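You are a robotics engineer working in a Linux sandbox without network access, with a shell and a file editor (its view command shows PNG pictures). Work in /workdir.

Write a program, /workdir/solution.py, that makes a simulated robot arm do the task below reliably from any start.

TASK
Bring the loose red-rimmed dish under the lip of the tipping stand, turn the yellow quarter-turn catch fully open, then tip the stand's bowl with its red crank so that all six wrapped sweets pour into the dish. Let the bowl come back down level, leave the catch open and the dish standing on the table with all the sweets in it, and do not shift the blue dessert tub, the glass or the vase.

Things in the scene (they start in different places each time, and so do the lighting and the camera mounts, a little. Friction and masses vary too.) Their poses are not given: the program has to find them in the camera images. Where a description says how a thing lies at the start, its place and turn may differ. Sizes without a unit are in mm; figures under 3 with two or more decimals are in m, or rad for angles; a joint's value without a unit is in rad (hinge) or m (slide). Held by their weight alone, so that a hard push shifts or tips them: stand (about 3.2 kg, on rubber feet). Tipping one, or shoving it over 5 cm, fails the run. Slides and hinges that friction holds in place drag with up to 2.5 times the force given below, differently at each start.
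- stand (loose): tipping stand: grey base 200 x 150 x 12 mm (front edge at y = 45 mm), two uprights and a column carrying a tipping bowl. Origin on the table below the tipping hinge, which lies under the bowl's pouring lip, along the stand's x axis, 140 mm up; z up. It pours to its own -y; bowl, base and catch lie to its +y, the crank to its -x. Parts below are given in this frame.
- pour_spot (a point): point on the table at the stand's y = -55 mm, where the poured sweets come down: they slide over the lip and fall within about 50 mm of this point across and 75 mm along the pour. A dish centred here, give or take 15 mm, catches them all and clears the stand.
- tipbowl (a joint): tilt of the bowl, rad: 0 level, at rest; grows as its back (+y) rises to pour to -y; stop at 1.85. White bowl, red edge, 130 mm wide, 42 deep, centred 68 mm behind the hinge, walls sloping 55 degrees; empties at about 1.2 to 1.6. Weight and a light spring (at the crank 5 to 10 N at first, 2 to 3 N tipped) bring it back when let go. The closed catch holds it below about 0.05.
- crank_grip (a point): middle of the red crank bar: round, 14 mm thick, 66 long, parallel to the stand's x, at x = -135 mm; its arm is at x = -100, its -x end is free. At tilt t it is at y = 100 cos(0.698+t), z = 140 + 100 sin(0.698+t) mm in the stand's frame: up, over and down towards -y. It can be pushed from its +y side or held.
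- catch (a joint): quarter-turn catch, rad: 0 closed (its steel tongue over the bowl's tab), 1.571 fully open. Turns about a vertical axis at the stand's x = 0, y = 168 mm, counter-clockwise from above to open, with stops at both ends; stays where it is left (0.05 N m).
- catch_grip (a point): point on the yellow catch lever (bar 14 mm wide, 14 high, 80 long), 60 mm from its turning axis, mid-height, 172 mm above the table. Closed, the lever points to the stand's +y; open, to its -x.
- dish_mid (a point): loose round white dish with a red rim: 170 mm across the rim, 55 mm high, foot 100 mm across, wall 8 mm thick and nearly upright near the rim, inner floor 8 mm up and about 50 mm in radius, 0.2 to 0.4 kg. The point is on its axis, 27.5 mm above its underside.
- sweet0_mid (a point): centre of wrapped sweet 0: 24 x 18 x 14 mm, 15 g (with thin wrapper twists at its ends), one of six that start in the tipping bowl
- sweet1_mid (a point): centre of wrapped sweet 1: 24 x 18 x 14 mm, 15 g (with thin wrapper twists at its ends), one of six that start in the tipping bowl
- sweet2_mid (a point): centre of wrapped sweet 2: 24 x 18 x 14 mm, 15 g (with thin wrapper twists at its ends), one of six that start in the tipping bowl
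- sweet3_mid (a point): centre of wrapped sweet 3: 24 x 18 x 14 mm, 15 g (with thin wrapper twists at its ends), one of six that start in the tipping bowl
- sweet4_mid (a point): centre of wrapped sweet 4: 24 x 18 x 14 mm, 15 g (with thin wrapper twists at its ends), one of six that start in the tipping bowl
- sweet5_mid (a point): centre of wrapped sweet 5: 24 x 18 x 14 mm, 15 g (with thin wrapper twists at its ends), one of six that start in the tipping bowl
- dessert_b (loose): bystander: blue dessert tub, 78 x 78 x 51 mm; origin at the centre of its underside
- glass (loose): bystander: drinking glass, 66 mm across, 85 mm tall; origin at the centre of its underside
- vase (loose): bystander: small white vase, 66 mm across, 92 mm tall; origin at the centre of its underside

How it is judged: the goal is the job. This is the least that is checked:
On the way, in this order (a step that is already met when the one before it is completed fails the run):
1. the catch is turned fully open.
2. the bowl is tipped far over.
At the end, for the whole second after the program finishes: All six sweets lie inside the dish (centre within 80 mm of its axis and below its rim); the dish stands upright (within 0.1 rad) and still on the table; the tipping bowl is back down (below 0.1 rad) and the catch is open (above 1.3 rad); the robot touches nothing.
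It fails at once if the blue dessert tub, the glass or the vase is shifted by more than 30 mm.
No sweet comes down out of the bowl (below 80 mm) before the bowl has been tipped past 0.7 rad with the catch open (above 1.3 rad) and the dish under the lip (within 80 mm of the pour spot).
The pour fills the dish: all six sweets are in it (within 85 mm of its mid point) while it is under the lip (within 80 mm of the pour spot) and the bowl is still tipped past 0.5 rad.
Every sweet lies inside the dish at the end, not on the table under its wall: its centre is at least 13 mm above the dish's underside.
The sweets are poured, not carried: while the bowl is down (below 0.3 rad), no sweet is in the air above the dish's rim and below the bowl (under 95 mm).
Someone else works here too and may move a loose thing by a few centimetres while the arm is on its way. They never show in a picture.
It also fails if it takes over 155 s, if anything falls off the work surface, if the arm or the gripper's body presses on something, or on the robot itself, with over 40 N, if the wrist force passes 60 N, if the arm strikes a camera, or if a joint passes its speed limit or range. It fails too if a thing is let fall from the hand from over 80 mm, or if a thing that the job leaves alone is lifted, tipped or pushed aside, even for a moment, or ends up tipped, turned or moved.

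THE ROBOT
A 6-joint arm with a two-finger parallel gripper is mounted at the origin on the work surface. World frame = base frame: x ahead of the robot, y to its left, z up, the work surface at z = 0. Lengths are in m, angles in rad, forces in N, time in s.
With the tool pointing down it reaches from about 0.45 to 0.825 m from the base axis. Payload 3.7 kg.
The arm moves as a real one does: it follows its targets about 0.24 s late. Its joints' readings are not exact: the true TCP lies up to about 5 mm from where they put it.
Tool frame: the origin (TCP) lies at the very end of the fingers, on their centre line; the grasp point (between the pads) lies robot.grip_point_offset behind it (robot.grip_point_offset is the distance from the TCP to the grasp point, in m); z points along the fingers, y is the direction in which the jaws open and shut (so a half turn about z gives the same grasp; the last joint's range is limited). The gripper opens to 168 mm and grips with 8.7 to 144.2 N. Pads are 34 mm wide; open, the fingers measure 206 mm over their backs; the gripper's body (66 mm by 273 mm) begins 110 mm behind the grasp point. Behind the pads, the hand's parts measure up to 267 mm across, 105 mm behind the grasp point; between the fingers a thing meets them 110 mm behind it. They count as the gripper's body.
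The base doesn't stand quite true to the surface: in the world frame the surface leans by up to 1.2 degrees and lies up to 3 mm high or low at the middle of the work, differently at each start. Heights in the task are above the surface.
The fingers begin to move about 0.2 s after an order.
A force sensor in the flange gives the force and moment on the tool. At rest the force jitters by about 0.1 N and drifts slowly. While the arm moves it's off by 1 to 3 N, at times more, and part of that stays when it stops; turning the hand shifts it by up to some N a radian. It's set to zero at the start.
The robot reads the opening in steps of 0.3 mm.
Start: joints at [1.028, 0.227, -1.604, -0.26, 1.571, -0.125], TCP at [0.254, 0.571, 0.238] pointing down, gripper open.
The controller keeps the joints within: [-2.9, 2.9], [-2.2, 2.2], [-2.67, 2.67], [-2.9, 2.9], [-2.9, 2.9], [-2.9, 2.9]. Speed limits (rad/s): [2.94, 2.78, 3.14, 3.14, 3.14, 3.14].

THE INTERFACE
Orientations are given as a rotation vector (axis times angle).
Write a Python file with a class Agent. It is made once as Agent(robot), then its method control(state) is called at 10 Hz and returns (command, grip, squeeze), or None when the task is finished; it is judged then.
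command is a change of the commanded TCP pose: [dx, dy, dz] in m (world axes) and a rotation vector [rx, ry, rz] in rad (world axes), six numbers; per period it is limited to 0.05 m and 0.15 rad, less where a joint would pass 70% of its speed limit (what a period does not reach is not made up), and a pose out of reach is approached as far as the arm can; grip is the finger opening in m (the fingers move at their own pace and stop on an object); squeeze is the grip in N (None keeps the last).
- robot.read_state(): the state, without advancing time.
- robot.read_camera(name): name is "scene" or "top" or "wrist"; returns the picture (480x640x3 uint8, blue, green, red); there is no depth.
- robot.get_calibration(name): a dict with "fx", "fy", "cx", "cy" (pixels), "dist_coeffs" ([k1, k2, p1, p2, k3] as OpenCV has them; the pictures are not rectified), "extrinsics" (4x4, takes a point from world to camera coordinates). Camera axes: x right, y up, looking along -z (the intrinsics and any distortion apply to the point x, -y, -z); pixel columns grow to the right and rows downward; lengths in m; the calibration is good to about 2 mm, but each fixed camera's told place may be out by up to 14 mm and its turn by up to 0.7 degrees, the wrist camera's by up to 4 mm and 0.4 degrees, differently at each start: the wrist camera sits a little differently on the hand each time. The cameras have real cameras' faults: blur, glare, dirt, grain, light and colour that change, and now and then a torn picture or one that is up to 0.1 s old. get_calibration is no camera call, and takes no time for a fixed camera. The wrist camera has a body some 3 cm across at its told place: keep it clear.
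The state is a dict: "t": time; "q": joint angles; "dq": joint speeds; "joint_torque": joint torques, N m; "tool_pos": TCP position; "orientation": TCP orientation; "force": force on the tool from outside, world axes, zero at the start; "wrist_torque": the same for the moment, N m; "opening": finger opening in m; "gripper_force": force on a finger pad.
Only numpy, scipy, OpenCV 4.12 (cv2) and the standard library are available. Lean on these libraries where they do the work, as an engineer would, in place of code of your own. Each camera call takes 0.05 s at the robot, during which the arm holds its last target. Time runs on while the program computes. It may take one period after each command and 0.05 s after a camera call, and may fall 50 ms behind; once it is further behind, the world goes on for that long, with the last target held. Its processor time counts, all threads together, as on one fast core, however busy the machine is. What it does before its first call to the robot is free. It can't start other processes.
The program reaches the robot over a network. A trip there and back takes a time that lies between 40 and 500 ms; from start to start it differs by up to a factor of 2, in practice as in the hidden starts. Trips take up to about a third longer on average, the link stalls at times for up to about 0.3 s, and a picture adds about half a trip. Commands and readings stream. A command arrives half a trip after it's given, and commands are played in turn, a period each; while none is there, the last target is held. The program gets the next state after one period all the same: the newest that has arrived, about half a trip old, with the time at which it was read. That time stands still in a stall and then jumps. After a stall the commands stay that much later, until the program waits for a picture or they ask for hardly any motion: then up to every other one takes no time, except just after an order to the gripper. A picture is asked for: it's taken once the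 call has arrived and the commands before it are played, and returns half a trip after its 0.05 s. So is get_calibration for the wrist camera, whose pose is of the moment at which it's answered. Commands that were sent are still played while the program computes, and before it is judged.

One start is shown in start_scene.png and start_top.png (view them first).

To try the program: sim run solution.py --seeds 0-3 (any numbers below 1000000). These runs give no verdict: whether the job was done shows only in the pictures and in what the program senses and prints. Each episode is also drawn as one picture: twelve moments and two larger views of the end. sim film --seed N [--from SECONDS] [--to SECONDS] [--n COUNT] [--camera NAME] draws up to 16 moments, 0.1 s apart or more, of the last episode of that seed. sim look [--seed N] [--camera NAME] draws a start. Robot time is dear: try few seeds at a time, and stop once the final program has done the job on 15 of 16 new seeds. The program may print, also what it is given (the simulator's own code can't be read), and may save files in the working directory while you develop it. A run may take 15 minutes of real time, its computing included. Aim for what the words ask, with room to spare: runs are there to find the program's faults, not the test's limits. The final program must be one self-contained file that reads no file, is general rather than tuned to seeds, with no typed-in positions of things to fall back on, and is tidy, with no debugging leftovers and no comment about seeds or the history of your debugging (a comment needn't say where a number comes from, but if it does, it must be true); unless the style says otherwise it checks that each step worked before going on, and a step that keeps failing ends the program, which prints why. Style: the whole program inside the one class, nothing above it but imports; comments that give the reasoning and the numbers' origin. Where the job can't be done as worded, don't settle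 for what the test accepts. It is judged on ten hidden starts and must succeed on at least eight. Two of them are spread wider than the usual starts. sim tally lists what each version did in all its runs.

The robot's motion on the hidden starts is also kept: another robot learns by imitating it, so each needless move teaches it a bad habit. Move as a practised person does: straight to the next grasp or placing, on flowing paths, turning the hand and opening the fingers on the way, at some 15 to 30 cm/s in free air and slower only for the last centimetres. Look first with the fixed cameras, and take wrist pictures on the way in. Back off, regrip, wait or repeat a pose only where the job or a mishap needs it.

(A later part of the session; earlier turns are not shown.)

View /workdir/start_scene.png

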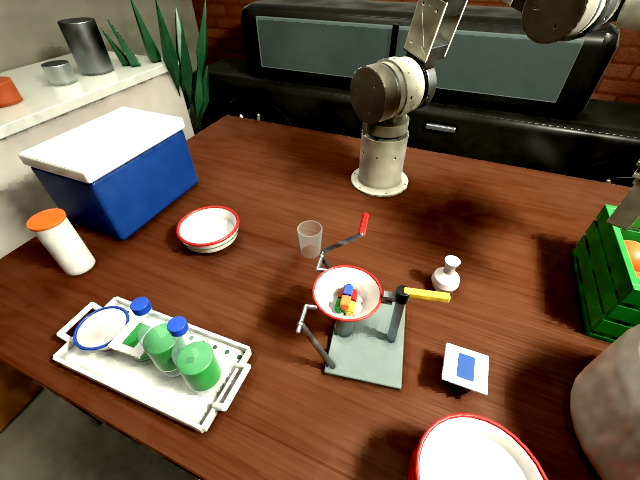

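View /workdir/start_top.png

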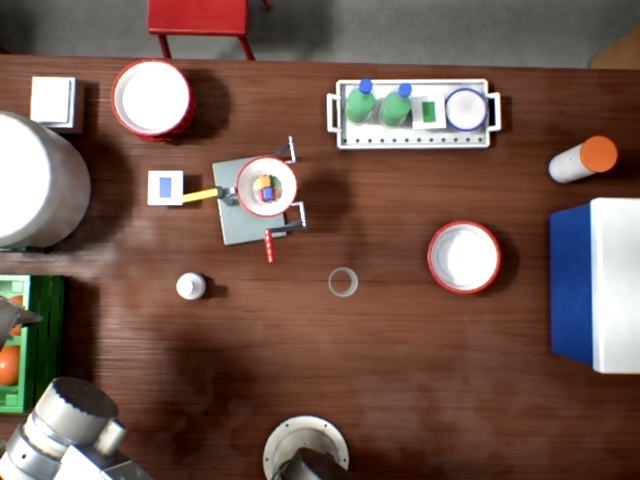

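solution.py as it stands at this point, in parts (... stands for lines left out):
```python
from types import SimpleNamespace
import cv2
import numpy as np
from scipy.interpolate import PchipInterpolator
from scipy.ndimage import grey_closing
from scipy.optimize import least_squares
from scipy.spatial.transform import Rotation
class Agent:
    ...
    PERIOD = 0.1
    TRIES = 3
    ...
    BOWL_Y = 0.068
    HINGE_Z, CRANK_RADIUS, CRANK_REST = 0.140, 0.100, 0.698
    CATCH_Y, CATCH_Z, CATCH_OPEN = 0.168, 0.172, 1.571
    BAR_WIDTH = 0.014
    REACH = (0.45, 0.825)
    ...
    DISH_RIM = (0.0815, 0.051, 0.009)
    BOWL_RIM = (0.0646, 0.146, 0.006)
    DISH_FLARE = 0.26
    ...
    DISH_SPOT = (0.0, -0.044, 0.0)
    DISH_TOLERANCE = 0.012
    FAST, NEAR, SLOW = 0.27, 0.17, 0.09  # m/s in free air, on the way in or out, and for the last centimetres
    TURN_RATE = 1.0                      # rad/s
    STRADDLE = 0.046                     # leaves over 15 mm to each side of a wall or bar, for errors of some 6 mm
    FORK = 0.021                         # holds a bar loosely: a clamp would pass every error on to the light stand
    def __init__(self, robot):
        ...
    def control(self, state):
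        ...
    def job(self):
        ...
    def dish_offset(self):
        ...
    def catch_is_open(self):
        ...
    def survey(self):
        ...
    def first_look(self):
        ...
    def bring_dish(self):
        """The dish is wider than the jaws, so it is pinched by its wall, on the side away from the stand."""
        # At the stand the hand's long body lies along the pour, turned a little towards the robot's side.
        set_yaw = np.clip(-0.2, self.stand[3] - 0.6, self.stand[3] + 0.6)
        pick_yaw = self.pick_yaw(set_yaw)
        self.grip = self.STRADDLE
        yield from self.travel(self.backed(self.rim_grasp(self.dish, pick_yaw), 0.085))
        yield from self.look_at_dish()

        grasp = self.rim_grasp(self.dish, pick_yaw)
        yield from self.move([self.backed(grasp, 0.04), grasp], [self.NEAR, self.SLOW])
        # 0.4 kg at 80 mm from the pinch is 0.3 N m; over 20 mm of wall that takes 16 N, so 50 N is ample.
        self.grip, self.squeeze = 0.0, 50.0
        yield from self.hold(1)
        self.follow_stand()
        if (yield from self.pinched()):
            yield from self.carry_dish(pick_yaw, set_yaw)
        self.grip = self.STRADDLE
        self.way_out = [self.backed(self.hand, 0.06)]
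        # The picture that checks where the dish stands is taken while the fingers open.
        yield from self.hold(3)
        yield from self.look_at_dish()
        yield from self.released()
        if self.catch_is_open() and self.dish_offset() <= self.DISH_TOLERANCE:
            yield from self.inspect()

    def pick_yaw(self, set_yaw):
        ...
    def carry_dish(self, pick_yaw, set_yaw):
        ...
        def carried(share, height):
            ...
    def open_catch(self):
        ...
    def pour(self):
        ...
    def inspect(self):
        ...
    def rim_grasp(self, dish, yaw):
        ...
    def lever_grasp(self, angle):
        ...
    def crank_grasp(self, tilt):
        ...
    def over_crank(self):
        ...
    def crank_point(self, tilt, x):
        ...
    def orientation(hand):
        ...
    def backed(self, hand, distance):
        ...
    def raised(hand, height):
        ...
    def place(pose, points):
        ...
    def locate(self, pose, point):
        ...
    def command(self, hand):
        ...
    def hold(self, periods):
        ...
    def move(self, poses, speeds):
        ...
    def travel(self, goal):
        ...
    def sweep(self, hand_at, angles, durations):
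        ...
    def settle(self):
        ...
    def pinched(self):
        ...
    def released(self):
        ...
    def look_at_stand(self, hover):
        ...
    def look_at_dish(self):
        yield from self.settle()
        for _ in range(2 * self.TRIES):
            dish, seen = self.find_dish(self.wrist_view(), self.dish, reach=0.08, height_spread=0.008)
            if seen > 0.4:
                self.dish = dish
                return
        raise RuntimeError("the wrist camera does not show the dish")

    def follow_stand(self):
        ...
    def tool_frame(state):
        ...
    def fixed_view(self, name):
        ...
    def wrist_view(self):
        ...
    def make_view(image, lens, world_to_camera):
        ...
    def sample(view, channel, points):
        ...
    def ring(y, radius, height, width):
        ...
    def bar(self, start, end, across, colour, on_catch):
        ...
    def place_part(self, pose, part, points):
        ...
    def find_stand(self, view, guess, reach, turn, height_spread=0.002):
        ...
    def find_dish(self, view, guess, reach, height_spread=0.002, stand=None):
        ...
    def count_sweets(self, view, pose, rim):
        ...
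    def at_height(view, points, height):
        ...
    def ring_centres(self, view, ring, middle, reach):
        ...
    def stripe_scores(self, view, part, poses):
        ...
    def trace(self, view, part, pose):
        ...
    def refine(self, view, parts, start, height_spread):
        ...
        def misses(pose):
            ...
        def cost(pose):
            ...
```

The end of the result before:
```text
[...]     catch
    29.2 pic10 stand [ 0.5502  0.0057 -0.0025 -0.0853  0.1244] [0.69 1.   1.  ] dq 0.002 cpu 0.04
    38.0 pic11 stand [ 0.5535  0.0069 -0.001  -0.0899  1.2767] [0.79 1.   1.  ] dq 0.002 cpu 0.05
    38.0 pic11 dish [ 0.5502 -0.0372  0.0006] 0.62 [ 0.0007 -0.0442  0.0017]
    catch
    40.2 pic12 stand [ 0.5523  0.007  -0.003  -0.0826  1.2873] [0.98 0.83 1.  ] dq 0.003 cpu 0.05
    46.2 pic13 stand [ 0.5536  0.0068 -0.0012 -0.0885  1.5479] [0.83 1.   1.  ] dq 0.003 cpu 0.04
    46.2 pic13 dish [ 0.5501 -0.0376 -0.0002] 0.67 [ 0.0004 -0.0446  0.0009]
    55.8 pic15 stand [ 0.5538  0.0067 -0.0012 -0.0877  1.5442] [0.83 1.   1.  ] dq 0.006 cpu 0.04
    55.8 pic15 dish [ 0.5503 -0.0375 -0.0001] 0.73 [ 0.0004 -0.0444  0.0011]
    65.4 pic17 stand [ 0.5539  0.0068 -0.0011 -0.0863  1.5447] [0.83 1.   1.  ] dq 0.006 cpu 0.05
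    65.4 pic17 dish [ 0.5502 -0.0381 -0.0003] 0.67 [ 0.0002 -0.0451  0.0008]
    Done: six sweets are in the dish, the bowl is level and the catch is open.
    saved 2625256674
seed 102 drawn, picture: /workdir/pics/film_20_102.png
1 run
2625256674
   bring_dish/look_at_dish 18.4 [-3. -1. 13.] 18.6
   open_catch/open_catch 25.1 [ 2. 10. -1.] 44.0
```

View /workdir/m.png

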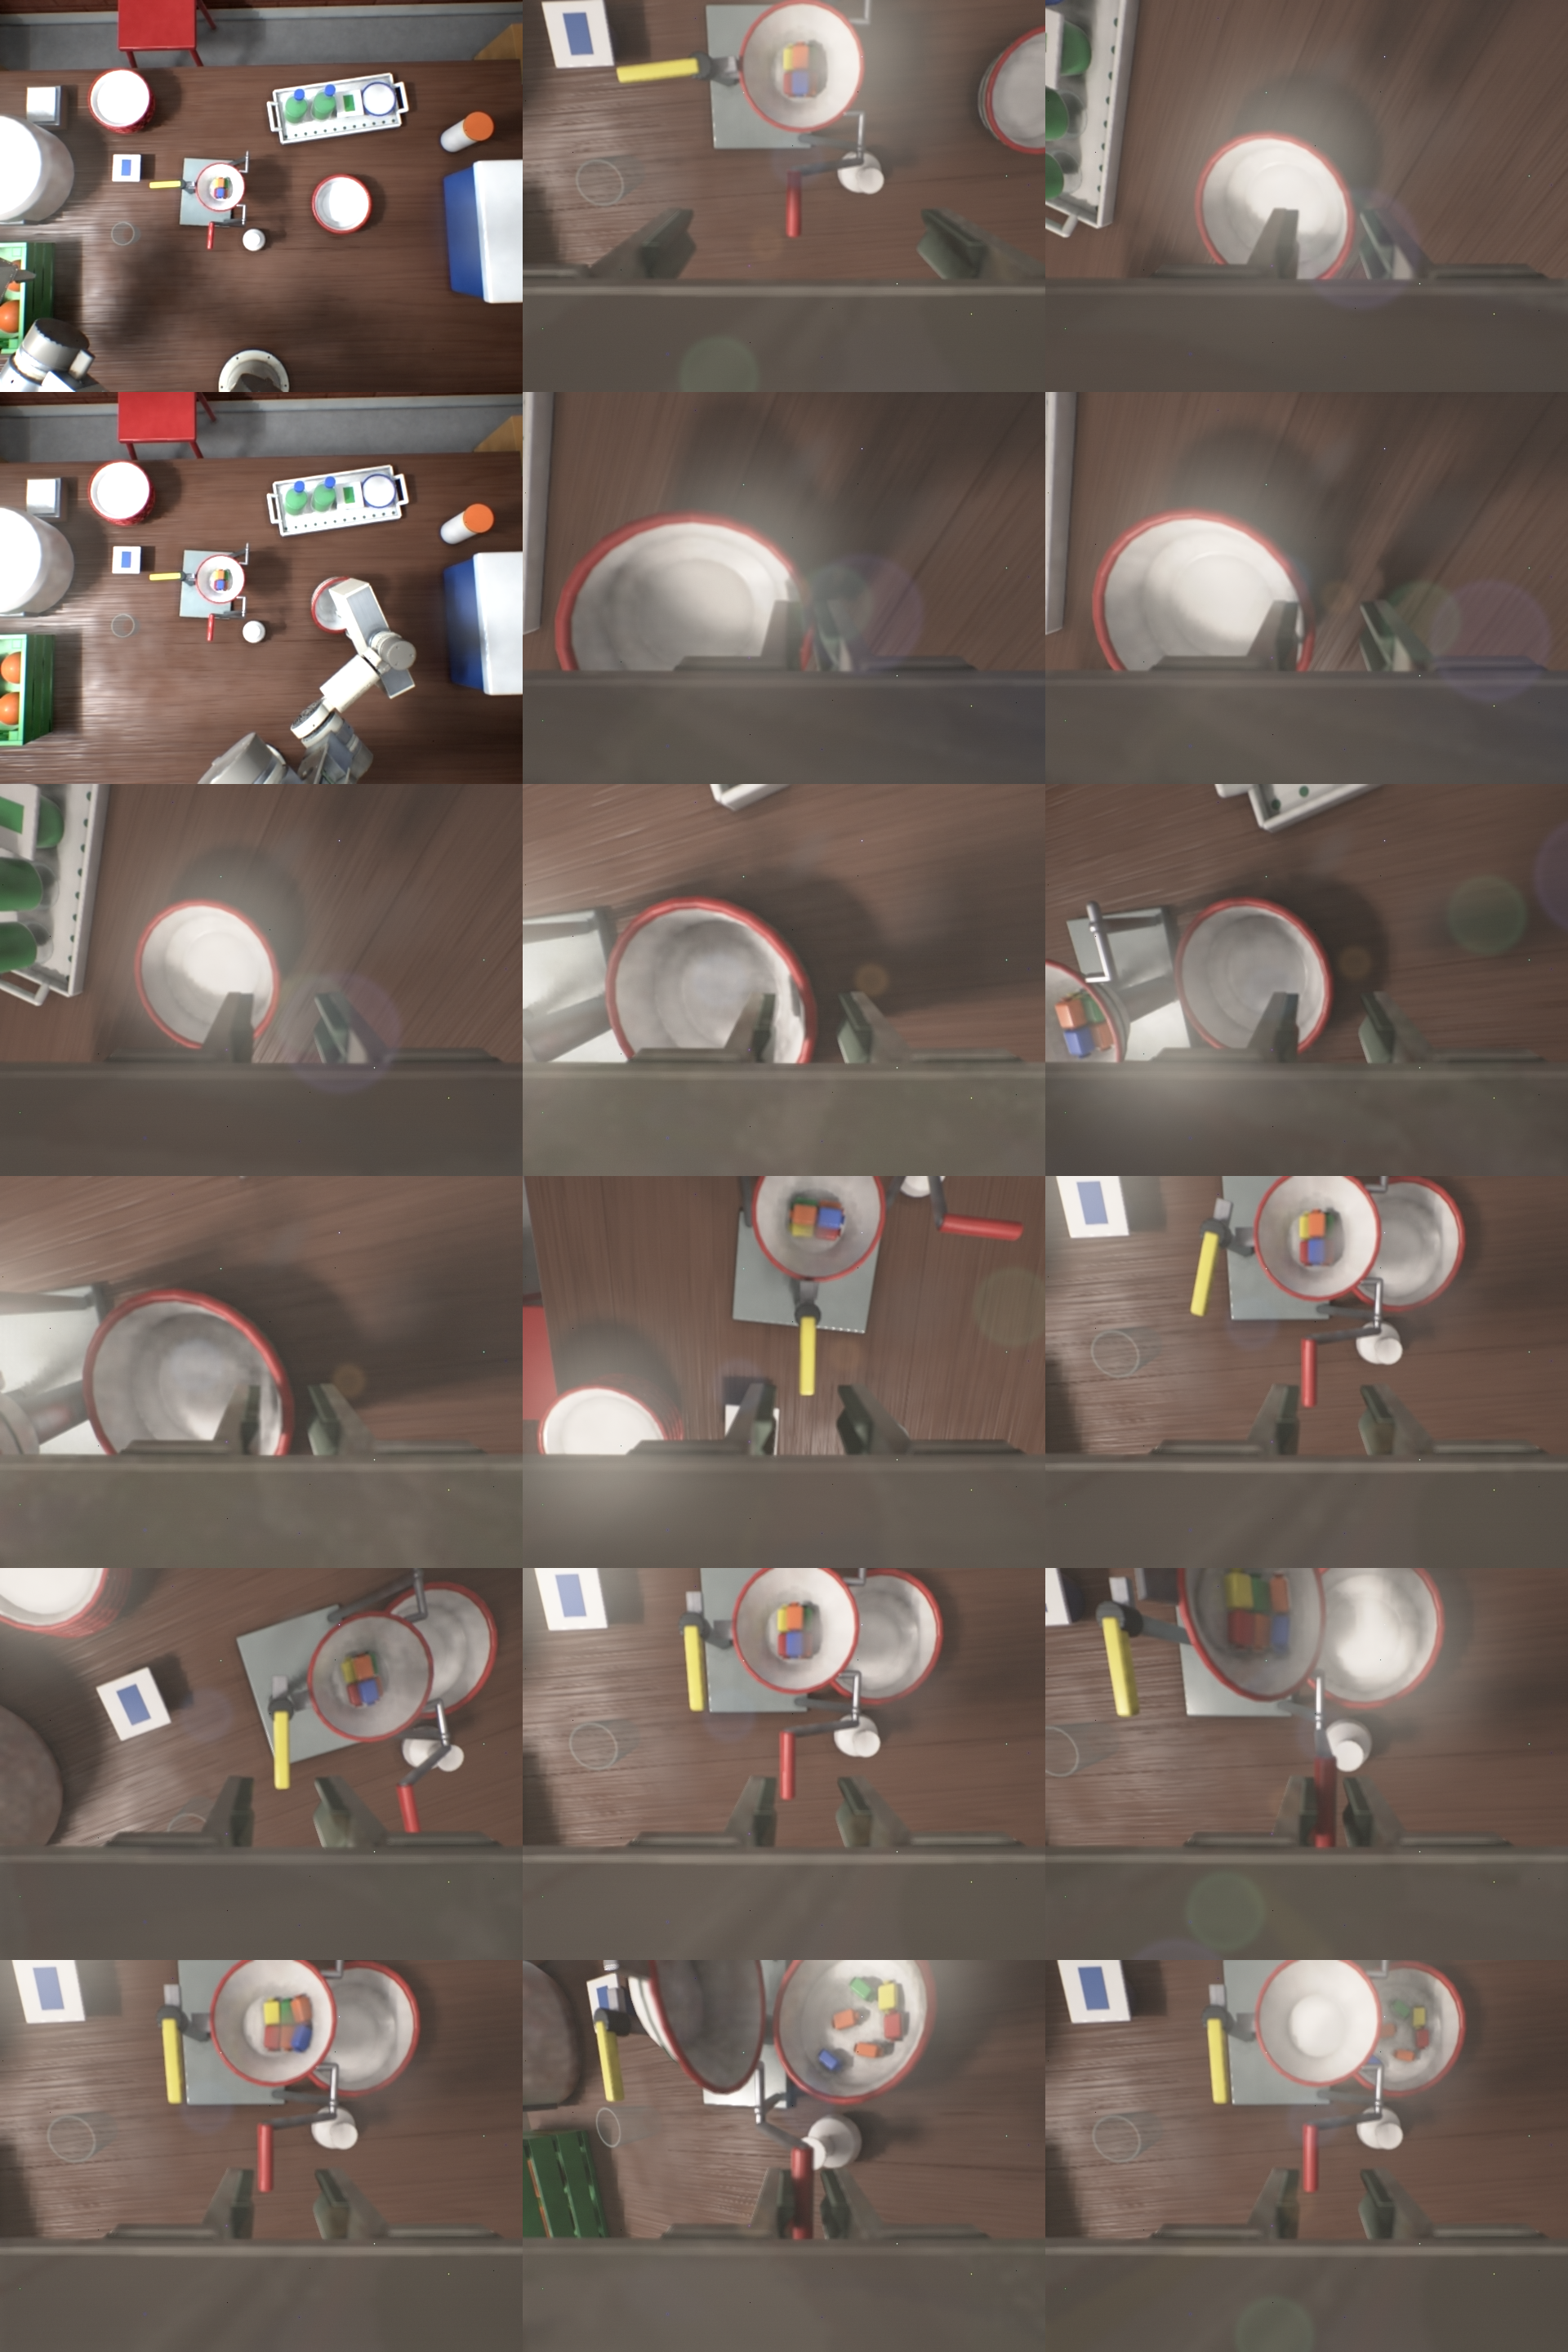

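```bash
cd /workdir; cat > ed.py <<'E'
s=open('solution.py').read()
def rep(a,b,n=1):
    global s
    assert s.count(a)==n,a
    s=s.replace(a,b)
a=s.index("        if (yield from self.pinched()):"); b=s.index("        yield from self.released()\n        if self.catch_is_open()")
s=s[:a]+'''        held = yield from self.pinched()
        if held:
            yield from self.carry_dish(pick_yaw, set_yaw)
        self.grip = self.STRADDLE
        self.way_out = [self.backed(self.hand, 0.06)]
        if held:
            # The picture that checks where the dish stands is taken while the fingers open.
            yield from self.hold(3)
            yield from self.look_at_dish()
'''+s[b:]
rep('''            if seen > 0.4:
                self.dish = dish
                return
        raise RuntimeError("the wrist camera does not show the dish")''','''            if seen > 0.4 and abs(dish[2]) < 0.025:  # the table lies within about 10 mm of z = 0
                self.dish = dish
                return
        raise RuntimeError("the wrist camera does not show the dish standing on the table")''')
open('solution.py','w').write(s)
E
python3 ed.py; sim run solution.py --seeds 200-207 | tee v1.txt
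cat > ends2.py <<'E'
import cv2,numpy as np,sys,re
t=open(sys.argv[1]).read(); im=[]
for seed,f in re.findall(r'seed (\d+) drawn, picture: (\S+)',t):
    F=cv2.imread(f); r=lambda a:cv2.resize(a,(int(a.shape[1]*260/a.shape[0]),260),interpolation=cv2.INTER_CUBIC)
    c=np.hstack([r(F[20:225,0:300]),r(F[470:675,900:1200]),r(F[675:905,170:520]),r(F[715:1020,680:1200])]); cv2.putText(c,seed,(5,250),0,.8,(0,255,255),2); im.append(c)
cv2.imwrite('z.png',np.vstack(im))
E
python3 ends2.py v1.txt
```

View /workdir/z.png

```text
seed 200: ran (35.16 s, 0.25 s of it while the program computed)
  peaks (forces smoothed over 0.04 s; joint_speed as a share of its limit): {'wrist_N': 13.2, 'joint_speed': 0.48}
  printed:
    Done: six sweets are in the dish, the bowl is level and the catch is open.
seed 201: ran (37.53 s, 0.17 s of it while the program computed)
  peaks (forces smoothed over 0.04 s; joint_speed as a share of its limit): {'wrist_N': 11.54, 'joint_speed': 0.46}
  printed:
    Done: six sweets are in the dish, the bowl is level and the catch is open.
seed 202: ran (39.28 s, 0.23 s of it while the program computed)
  peaks (forces smoothed over 0.04 s; joint_speed as a share of its limit): {'wrist_N': 10.26, 'joint_speed': 0.47}
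  printed:
    Done: six sweets are in the dish, the bowl is level and the catch is open.
seed 203: ran (35.93 s, 0.25 s of it while the program computed)
  peaks (forces smoothed over 0.04 s; joint_speed as a share of its limit): {'wrist_N': 9.65, 'joint_speed': 0.45}; upsets: ['dish was moved 23 mm at 6.9 s']
  printed:
    Done: six sweets are in the dish, the bowl is level and the catch is open.
seed 204: ran (35.21 s, 0.22 s of it while the program computed)
  peaks (forces smoothed over 0.04 s; joint_speed as a share of its limit): {'wrist_N': 19.37, 'joint_speed': 0.48}
  printed:
    Done: six sweets are in the dish, the bowl is level and the catch is open.
seed 205: ran (39.18 s, 0.23 s of it while the program computed)
  peaks (forces smoothed over 0.04 s; joint_speed as a share of its limit): {'wrist_N': 10.23, 'joint_speed': 0.45}; upsets: ['dish was moved 21 mm at 7.5 s']
  printed:
    Done: six sweets are in the dish, the bowl is level and the catch is open.
seed 206: ran (38.97 s, 0.23 s of it while the program computed)
  peaks (forces smoothed over 0.04 s; joint_speed as a share of its limit): {'wrist_N': 16.92, 'joint_speed': 0.45}; upsets: ['dish was moved 22 mm at 7.5 s']
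  printed:
    Done: six sweets are in the dish, the bowl is level and the catch is open.
seed 207: ran (38.45 s, 0.26 s of it while the program computed)
  peaks (forces smoothed over 0.04 s; joint_speed as a share of its limit): {'wrist_N': 11.3, 'joint_speed': 0.43}; upsets: ['dish was moved 16 mm at 6.9 s']
  printed:
    Done: six sweets are in the dish, the bowl is level and the catch is open.
seed 200 drawn, picture: /workdir/pics/film_28_200.png
seed 201 drawn, picture: /workdir/pics/film_28_201.png
seed 202 drawn, picture: /workdir/pics/film_28_202.png
seed 203 drawn, picture: /workdir/pics/film_28_203.png
seed 204 drawn, picture: /workdir/pics/film_28_204.png
seed 205 drawn, picture: /workdir/pics/film_28_205.png
seed 206 drawn, picture: /workdir/pics/film_28_206.png
seed 207 drawn, picture: /workdir/pics/film_28_207.png
8 run
```

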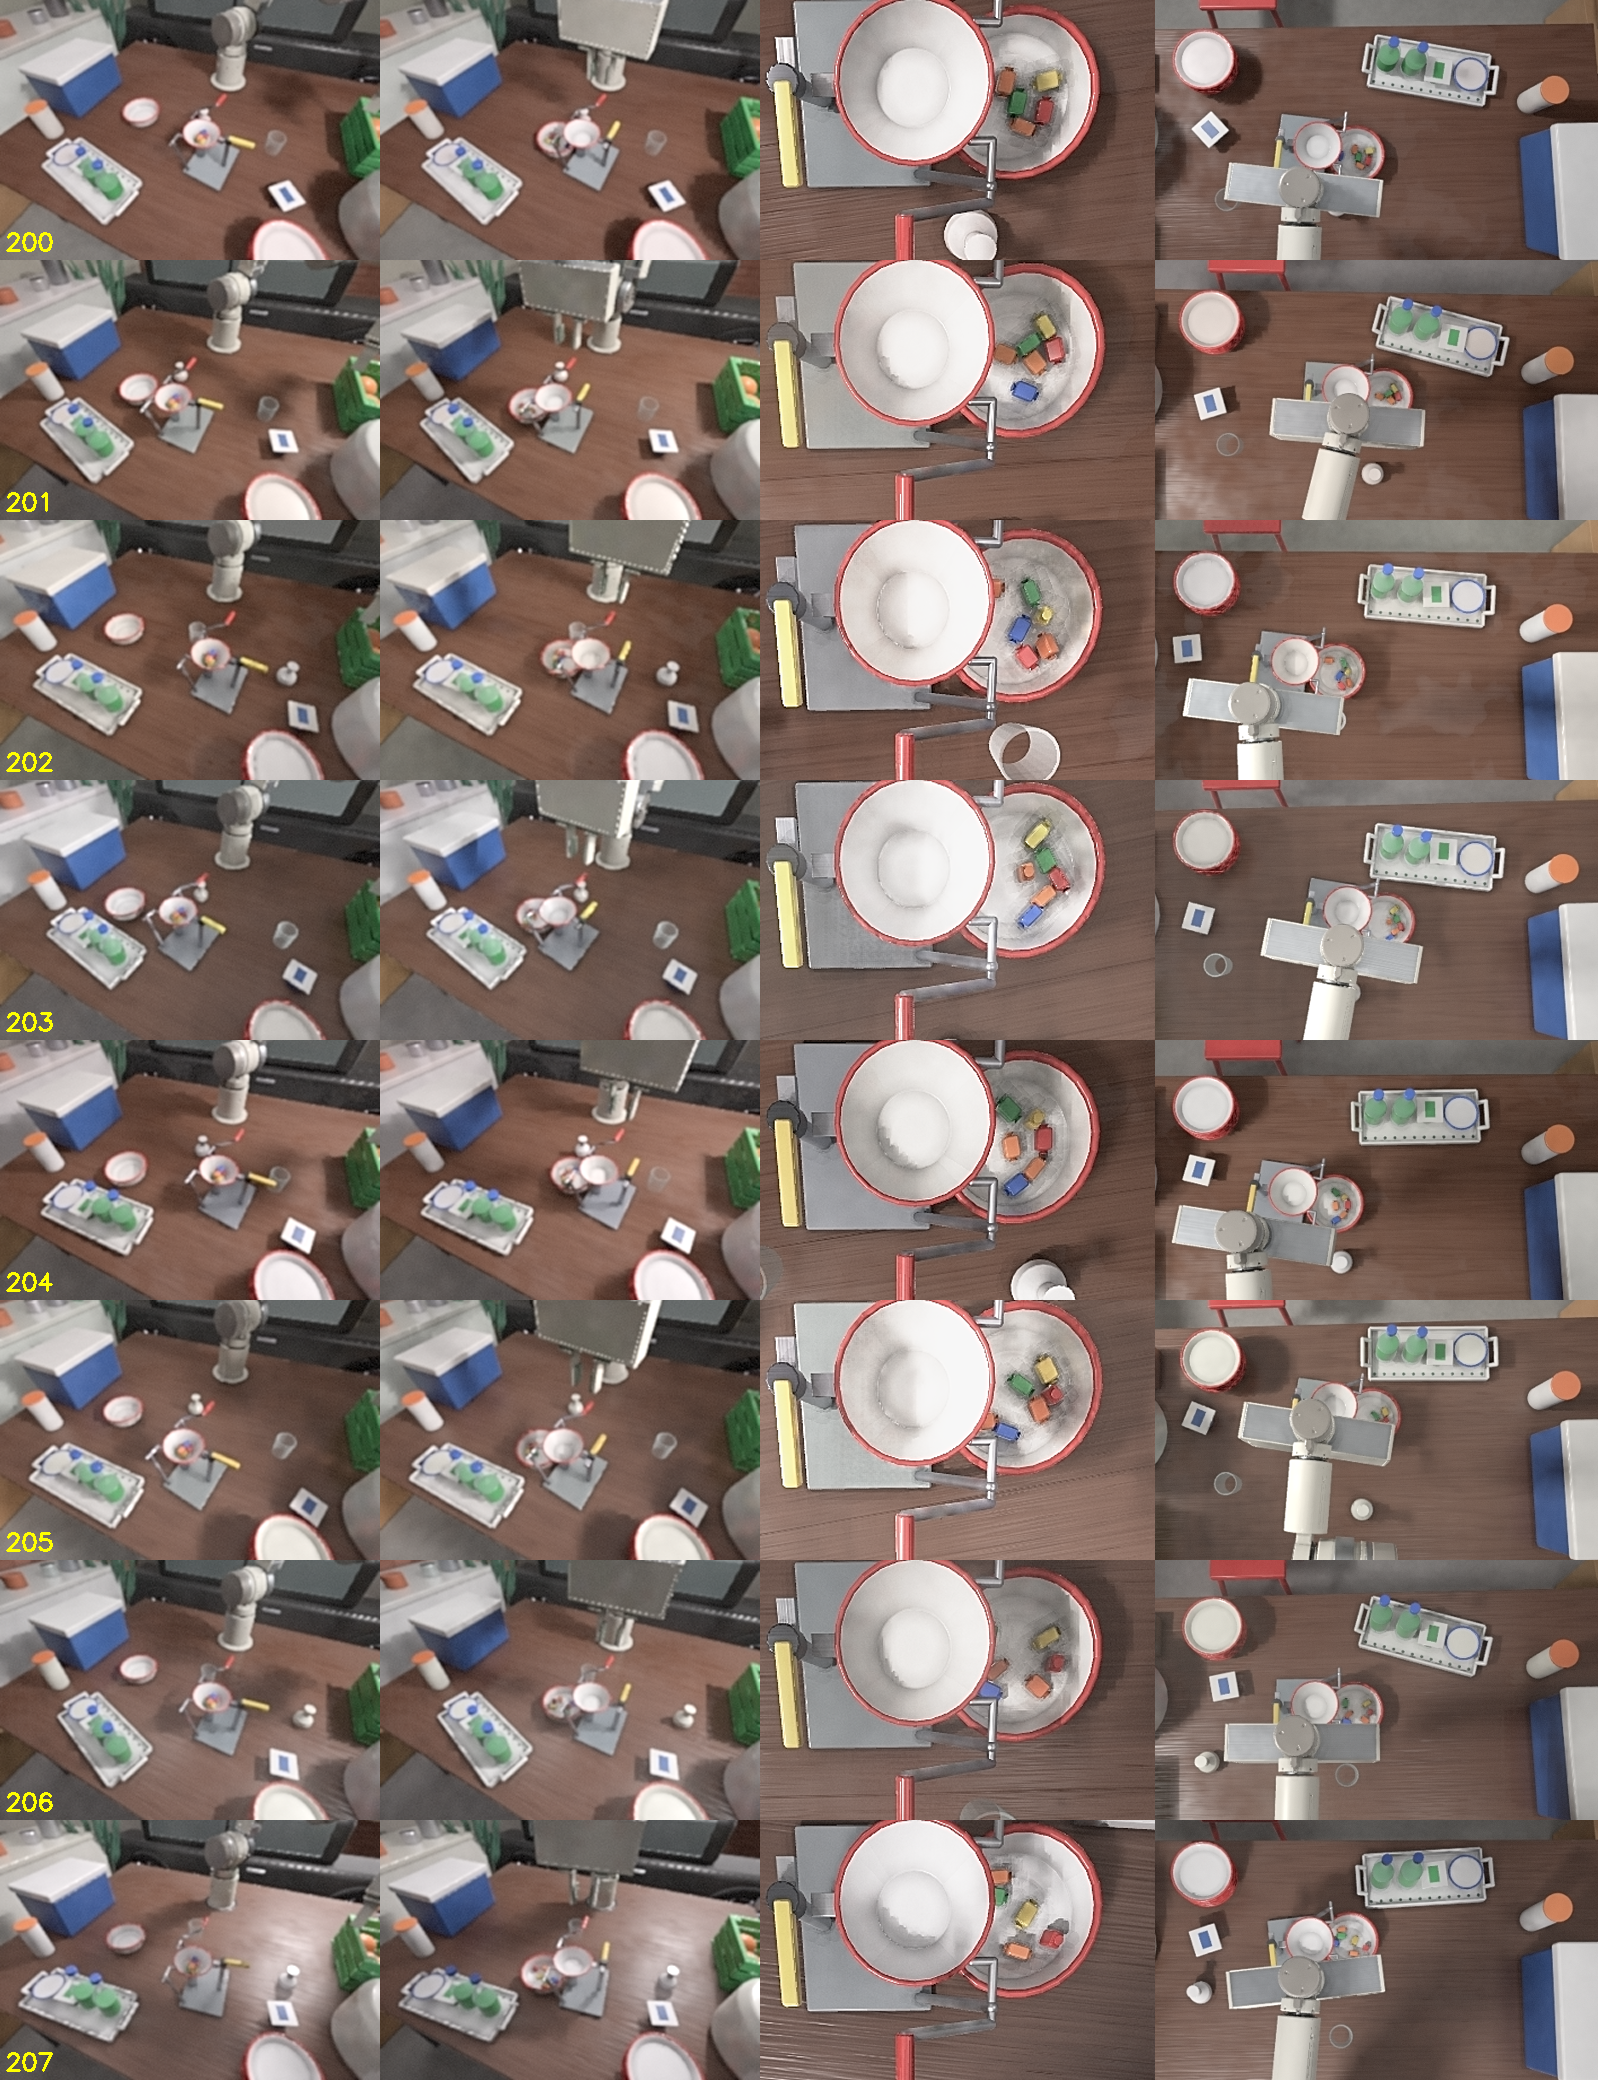

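```bash
cd /workdir; sim run solution.py --seeds 208-215 | tee v2.txt | grep -v drawn; python3 ends2.py v2.txt
```

View /workdir/z.png

```text
seed 208: ran (35.51 s, 0.21 s of it while the program computed)
  peaks (forces smoothed over 0.04 s; joint_speed as a share of its limit): {'wrist_N': 19.73, 'joint_speed': 0.45}
  printed:
    Done: six sweets are in the dish, the bowl is level and the catch is open.
seed 209: ran (35.05 s, 0.18 s of it while the program computed)
  peaks (forces smoothed over 0.04 s; joint_speed as a share of its limit): {'wrist_N': 10.18, 'joint_speed': 0.46}
  printed:
    Done: six sweets are in the dish, the bowl is level and the catch is open.
seed 210: ran (35.71 s, 0.19 s of it while the program computed)
  peaks (forces smoothed over 0.04 s; joint_speed as a share of its limit): {'wrist_N': 11.03, 'joint_speed': 0.42}; upsets: ['dish was moved 23 mm at 6.4 s']
  printed:
    Stopped at 34.2 s: the bowl is empty, but only 5 sweets show in the dish; the rest are hidden under them or spilt.
seed 211: ran (36.13 s, 0.17 s of it while the program computed)
  peaks (forces smoothed over 0.04 s; joint_speed as a share of its limit): {'wrist_N': 10.43, 'joint_speed': 0.42}; upsets: ['dish was moved 22 mm at 6.7 s']
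  printed:
    Done: six sweets are in the dish, the bowl is level and the catch is open.
seed 212: ran (35.83 s, 0.09 s of it while the program computed)
  peaks (forces smoothed over 0.04 s; joint_speed as a share of its limit): {'wrist_N': 24.2, 'joint_speed': 0.44}
  printed:
    Done: six sweets are in the dish, the bowl is level and the catch is open.
seed 213: ran (39.33 s)
  peaks (forces smoothed over 0.04 s; joint_speed as a share of its limit): {'wrist_N': 10.35, 'joint_speed': 0.45}
  printed:
    Done: six sweets are in the dish, the bowl is level and the catch is open.
seed 214: ran (37.97 s, 0.19 s of it while the program computed)
  peaks (forces smoothed over 0.04 s; joint_speed as a share of its limit): {'wrist_N': 12.74, 'joint_speed': 0.46}; upsets: ['dish was moved 24 mm at 7.1 s']
  printed:
    Done: six sweets are in the dish, the bowl is level and the catch is open.
seed 215: ran (35.62 s, 0.22 s of it while the program computed)
  peaks (forces smoothed over 0.04 s; joint_speed as a share of its limit): {'wrist_N': 12.67, 'joint_speed': 0.44}; upsets: ['dish was moved 25 mm at 6.3 s']
  printed:
    Done: six sweets are in the dish, the bowl is level and the catch is open.
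8 run
```

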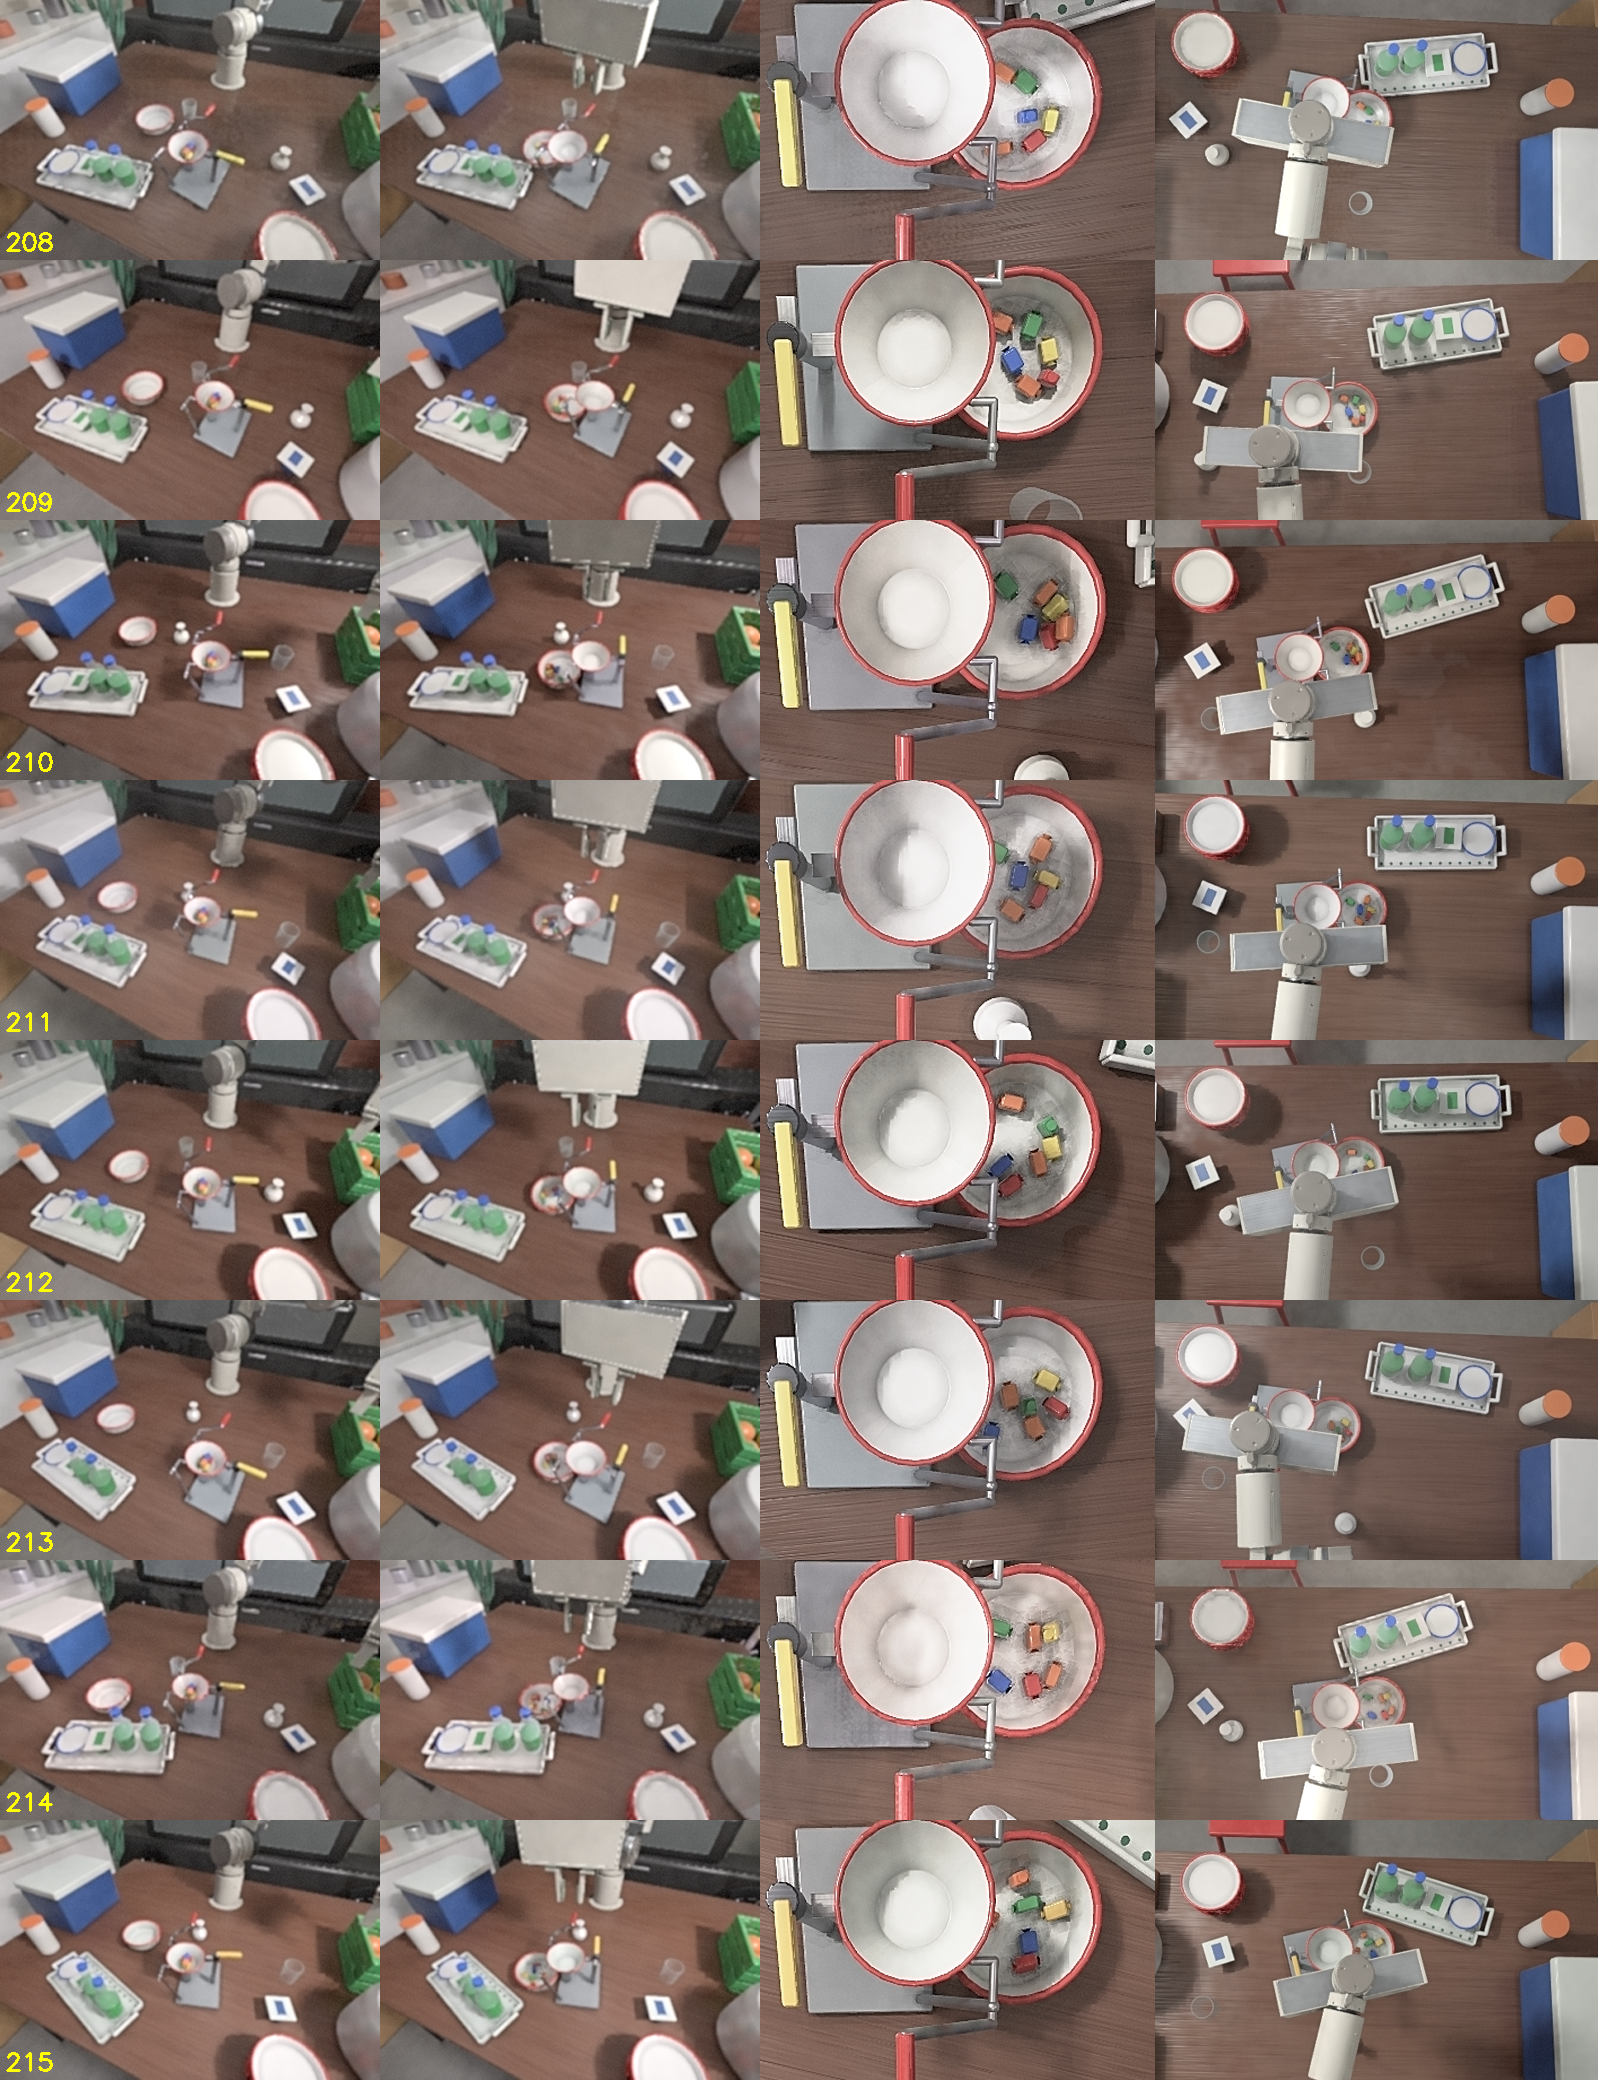

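```bash
cd /workdir; python3 - <<'E'
import cv2,numpy as np,re
t=open('v1.txt').read()+open('v2.txt').read(); im=[]
for seed,f in re.findall(r'seed (\d+) drawn, picture: (\S+)',t):
    F=cv2.imread(f); d=cv2.absdiff(F[0:225,0:300],F[450:675,900:1200]); d=cv2.resize(np.clip(d.astype(int)*4,0,255).astype(np.uint8),(440,330)); cv2.putText(d,seed,(5,320),0,.7,(0,255,255),2); im.append(d)
cv2.imwrite('z.png',np.vstack([np.hstack(im[i:i+4]) for i in range(0,16,4)]))
E
sim film --seed 212 --from 9 --to 16.5 --n 16 --camera scene; sim tally; python3 - <<'E'
import ast
s=open('/workdir/solution.py').read(); t=ast.parse(s); print([type(n).__name__ for n in t.body], max(map(len,s.splitlines())), len(s.splitlines()))
E
grep -nE "dbg|seed|print" solution.py
```

View /workdir/z.png

```text
picture: /workdir/pics/part_11_212.png
version 1, probe.py: 2 runs, on seeds 0-1; peak wrist force 0 N, highest fall 0 mm, largest shift of a thing to be left alone 0 mm
version 2, survey.py: 3 runs, on seeds 1,8,11; peak wrist force 2 N, highest fall 0 mm, largest shift of a thing to be left alone 0 mm
version 3, dev.py: 1 runs, on seeds 1; peak wrist force 27 N, highest fall 135 mm, largest shift of a thing to be left alone 0 mm
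version 4, dev.py: 1 runs, on seeds 2; peak wrist force 17 N, highest fall 141 mm, largest shift of a thing to be left alone 0 mm
version 5, dev.py: 4 runs, on seeds 11,24,28,37; peak wrist force 28 N, highest fall 145 mm, largest shift of a thing to be left alone 0 mm
version 6, dev.py: 4 runs, on seeds 24-25,37,50; peak wrist force 17 N, highest fall 139 mm, largest shift of a thing to be left alone 0 mm
version 7, dev.py: 4 runs, on seeds 37,50,100-101; peak wrist force 22 N, highest fall 142 mm, largest shift of a thing to be left alone 0 mm
version 8, dev.py: 1 runs, on seeds 102; peak wrist force 12 N, highest fall 124 mm, largest shift of a thing to be left alone 0 mm
version 9, solution.py as it stands: 16 runs, on seeds 200-215; peak wrist force 24 N, highest fall 164 mm, largest shift of a thing to be left alone 0 mm
['ImportFrom', 'Import', 'Import', 'ImportFrom', 'ImportFrom', 'ImportFrom', 'ImportFrom', 'ClassDef'] 119 588
67:            print(f"Stopped at {self.state['t']:.1f} s: {reason}.")
94:        print("Done: six sweets are in the dish, the bowl is level and the catch is open.")
```

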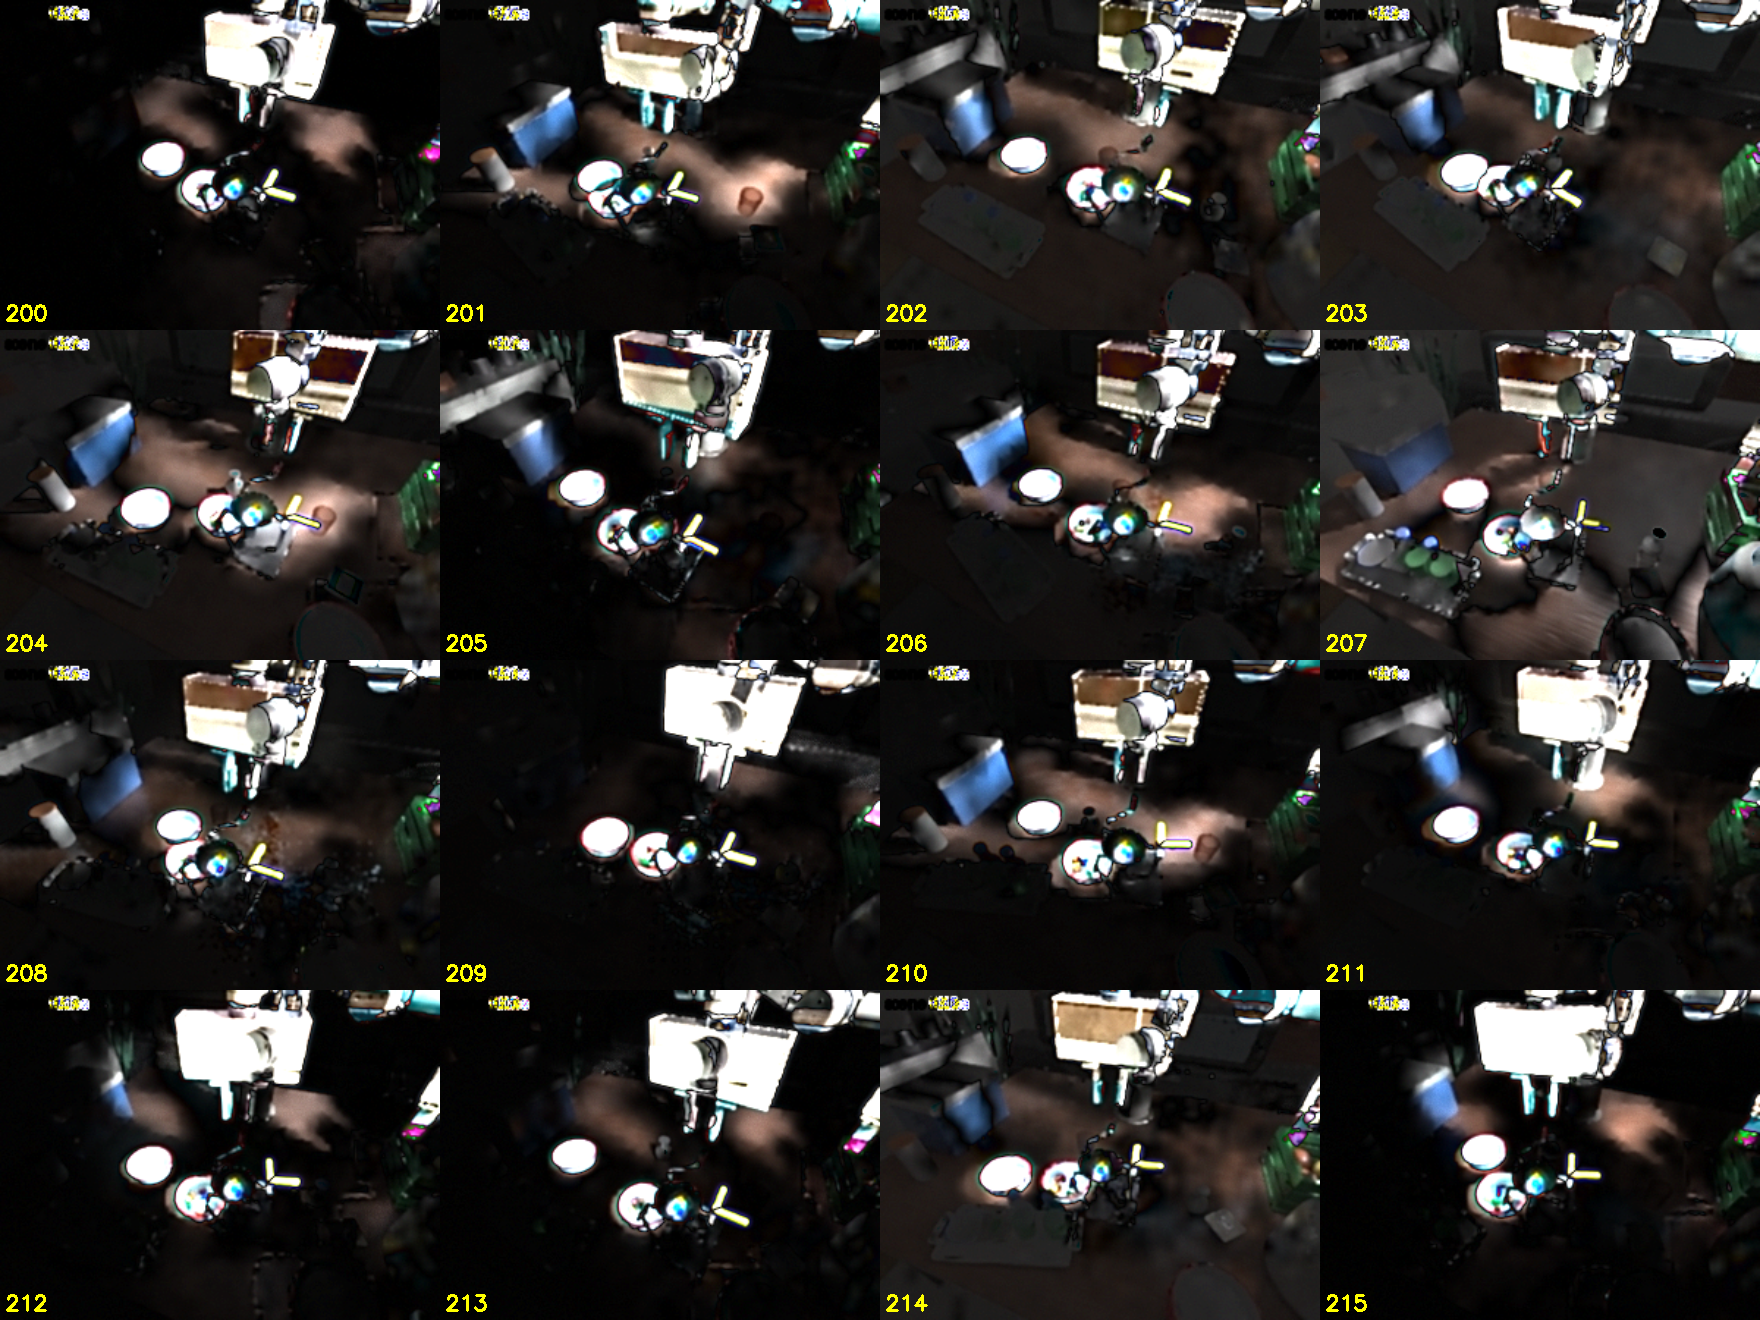

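View /workdir/pics/part_11_212.png

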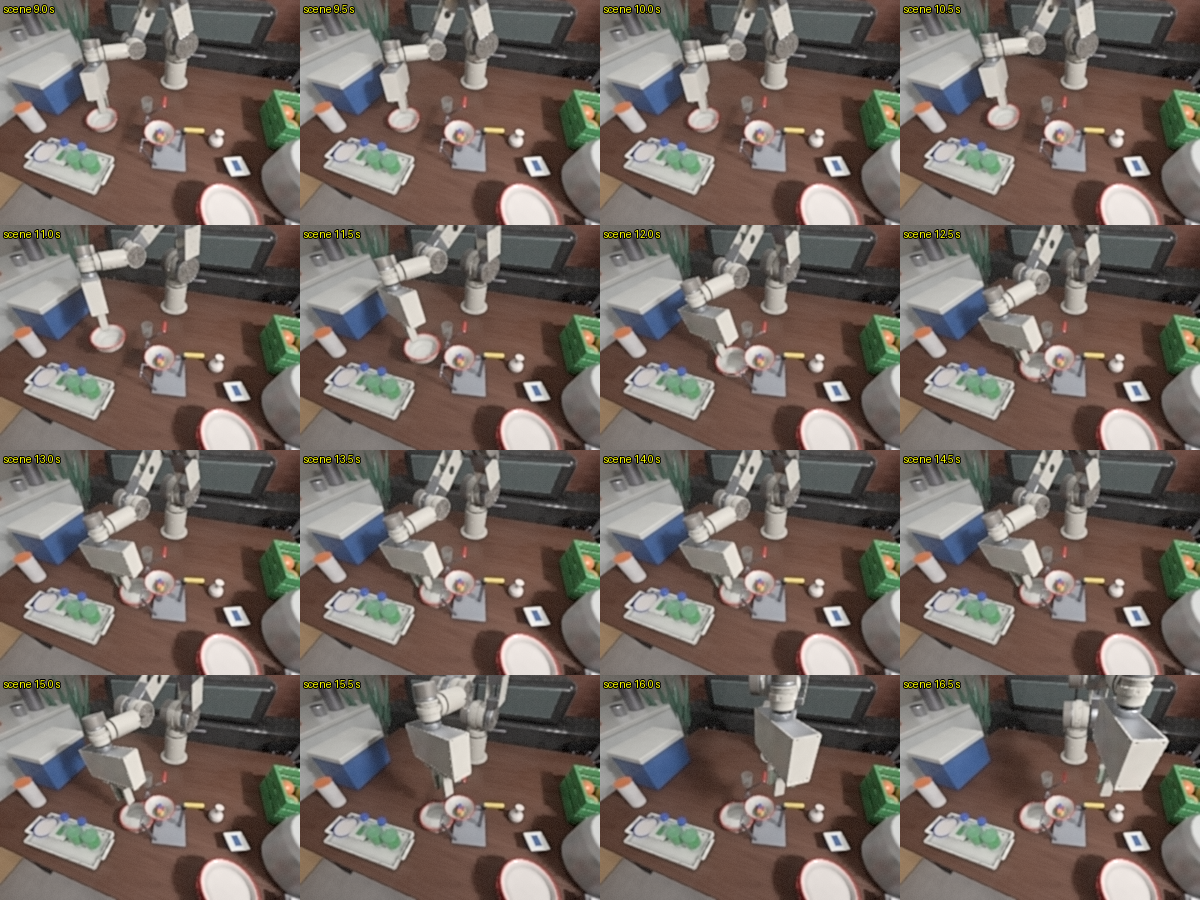

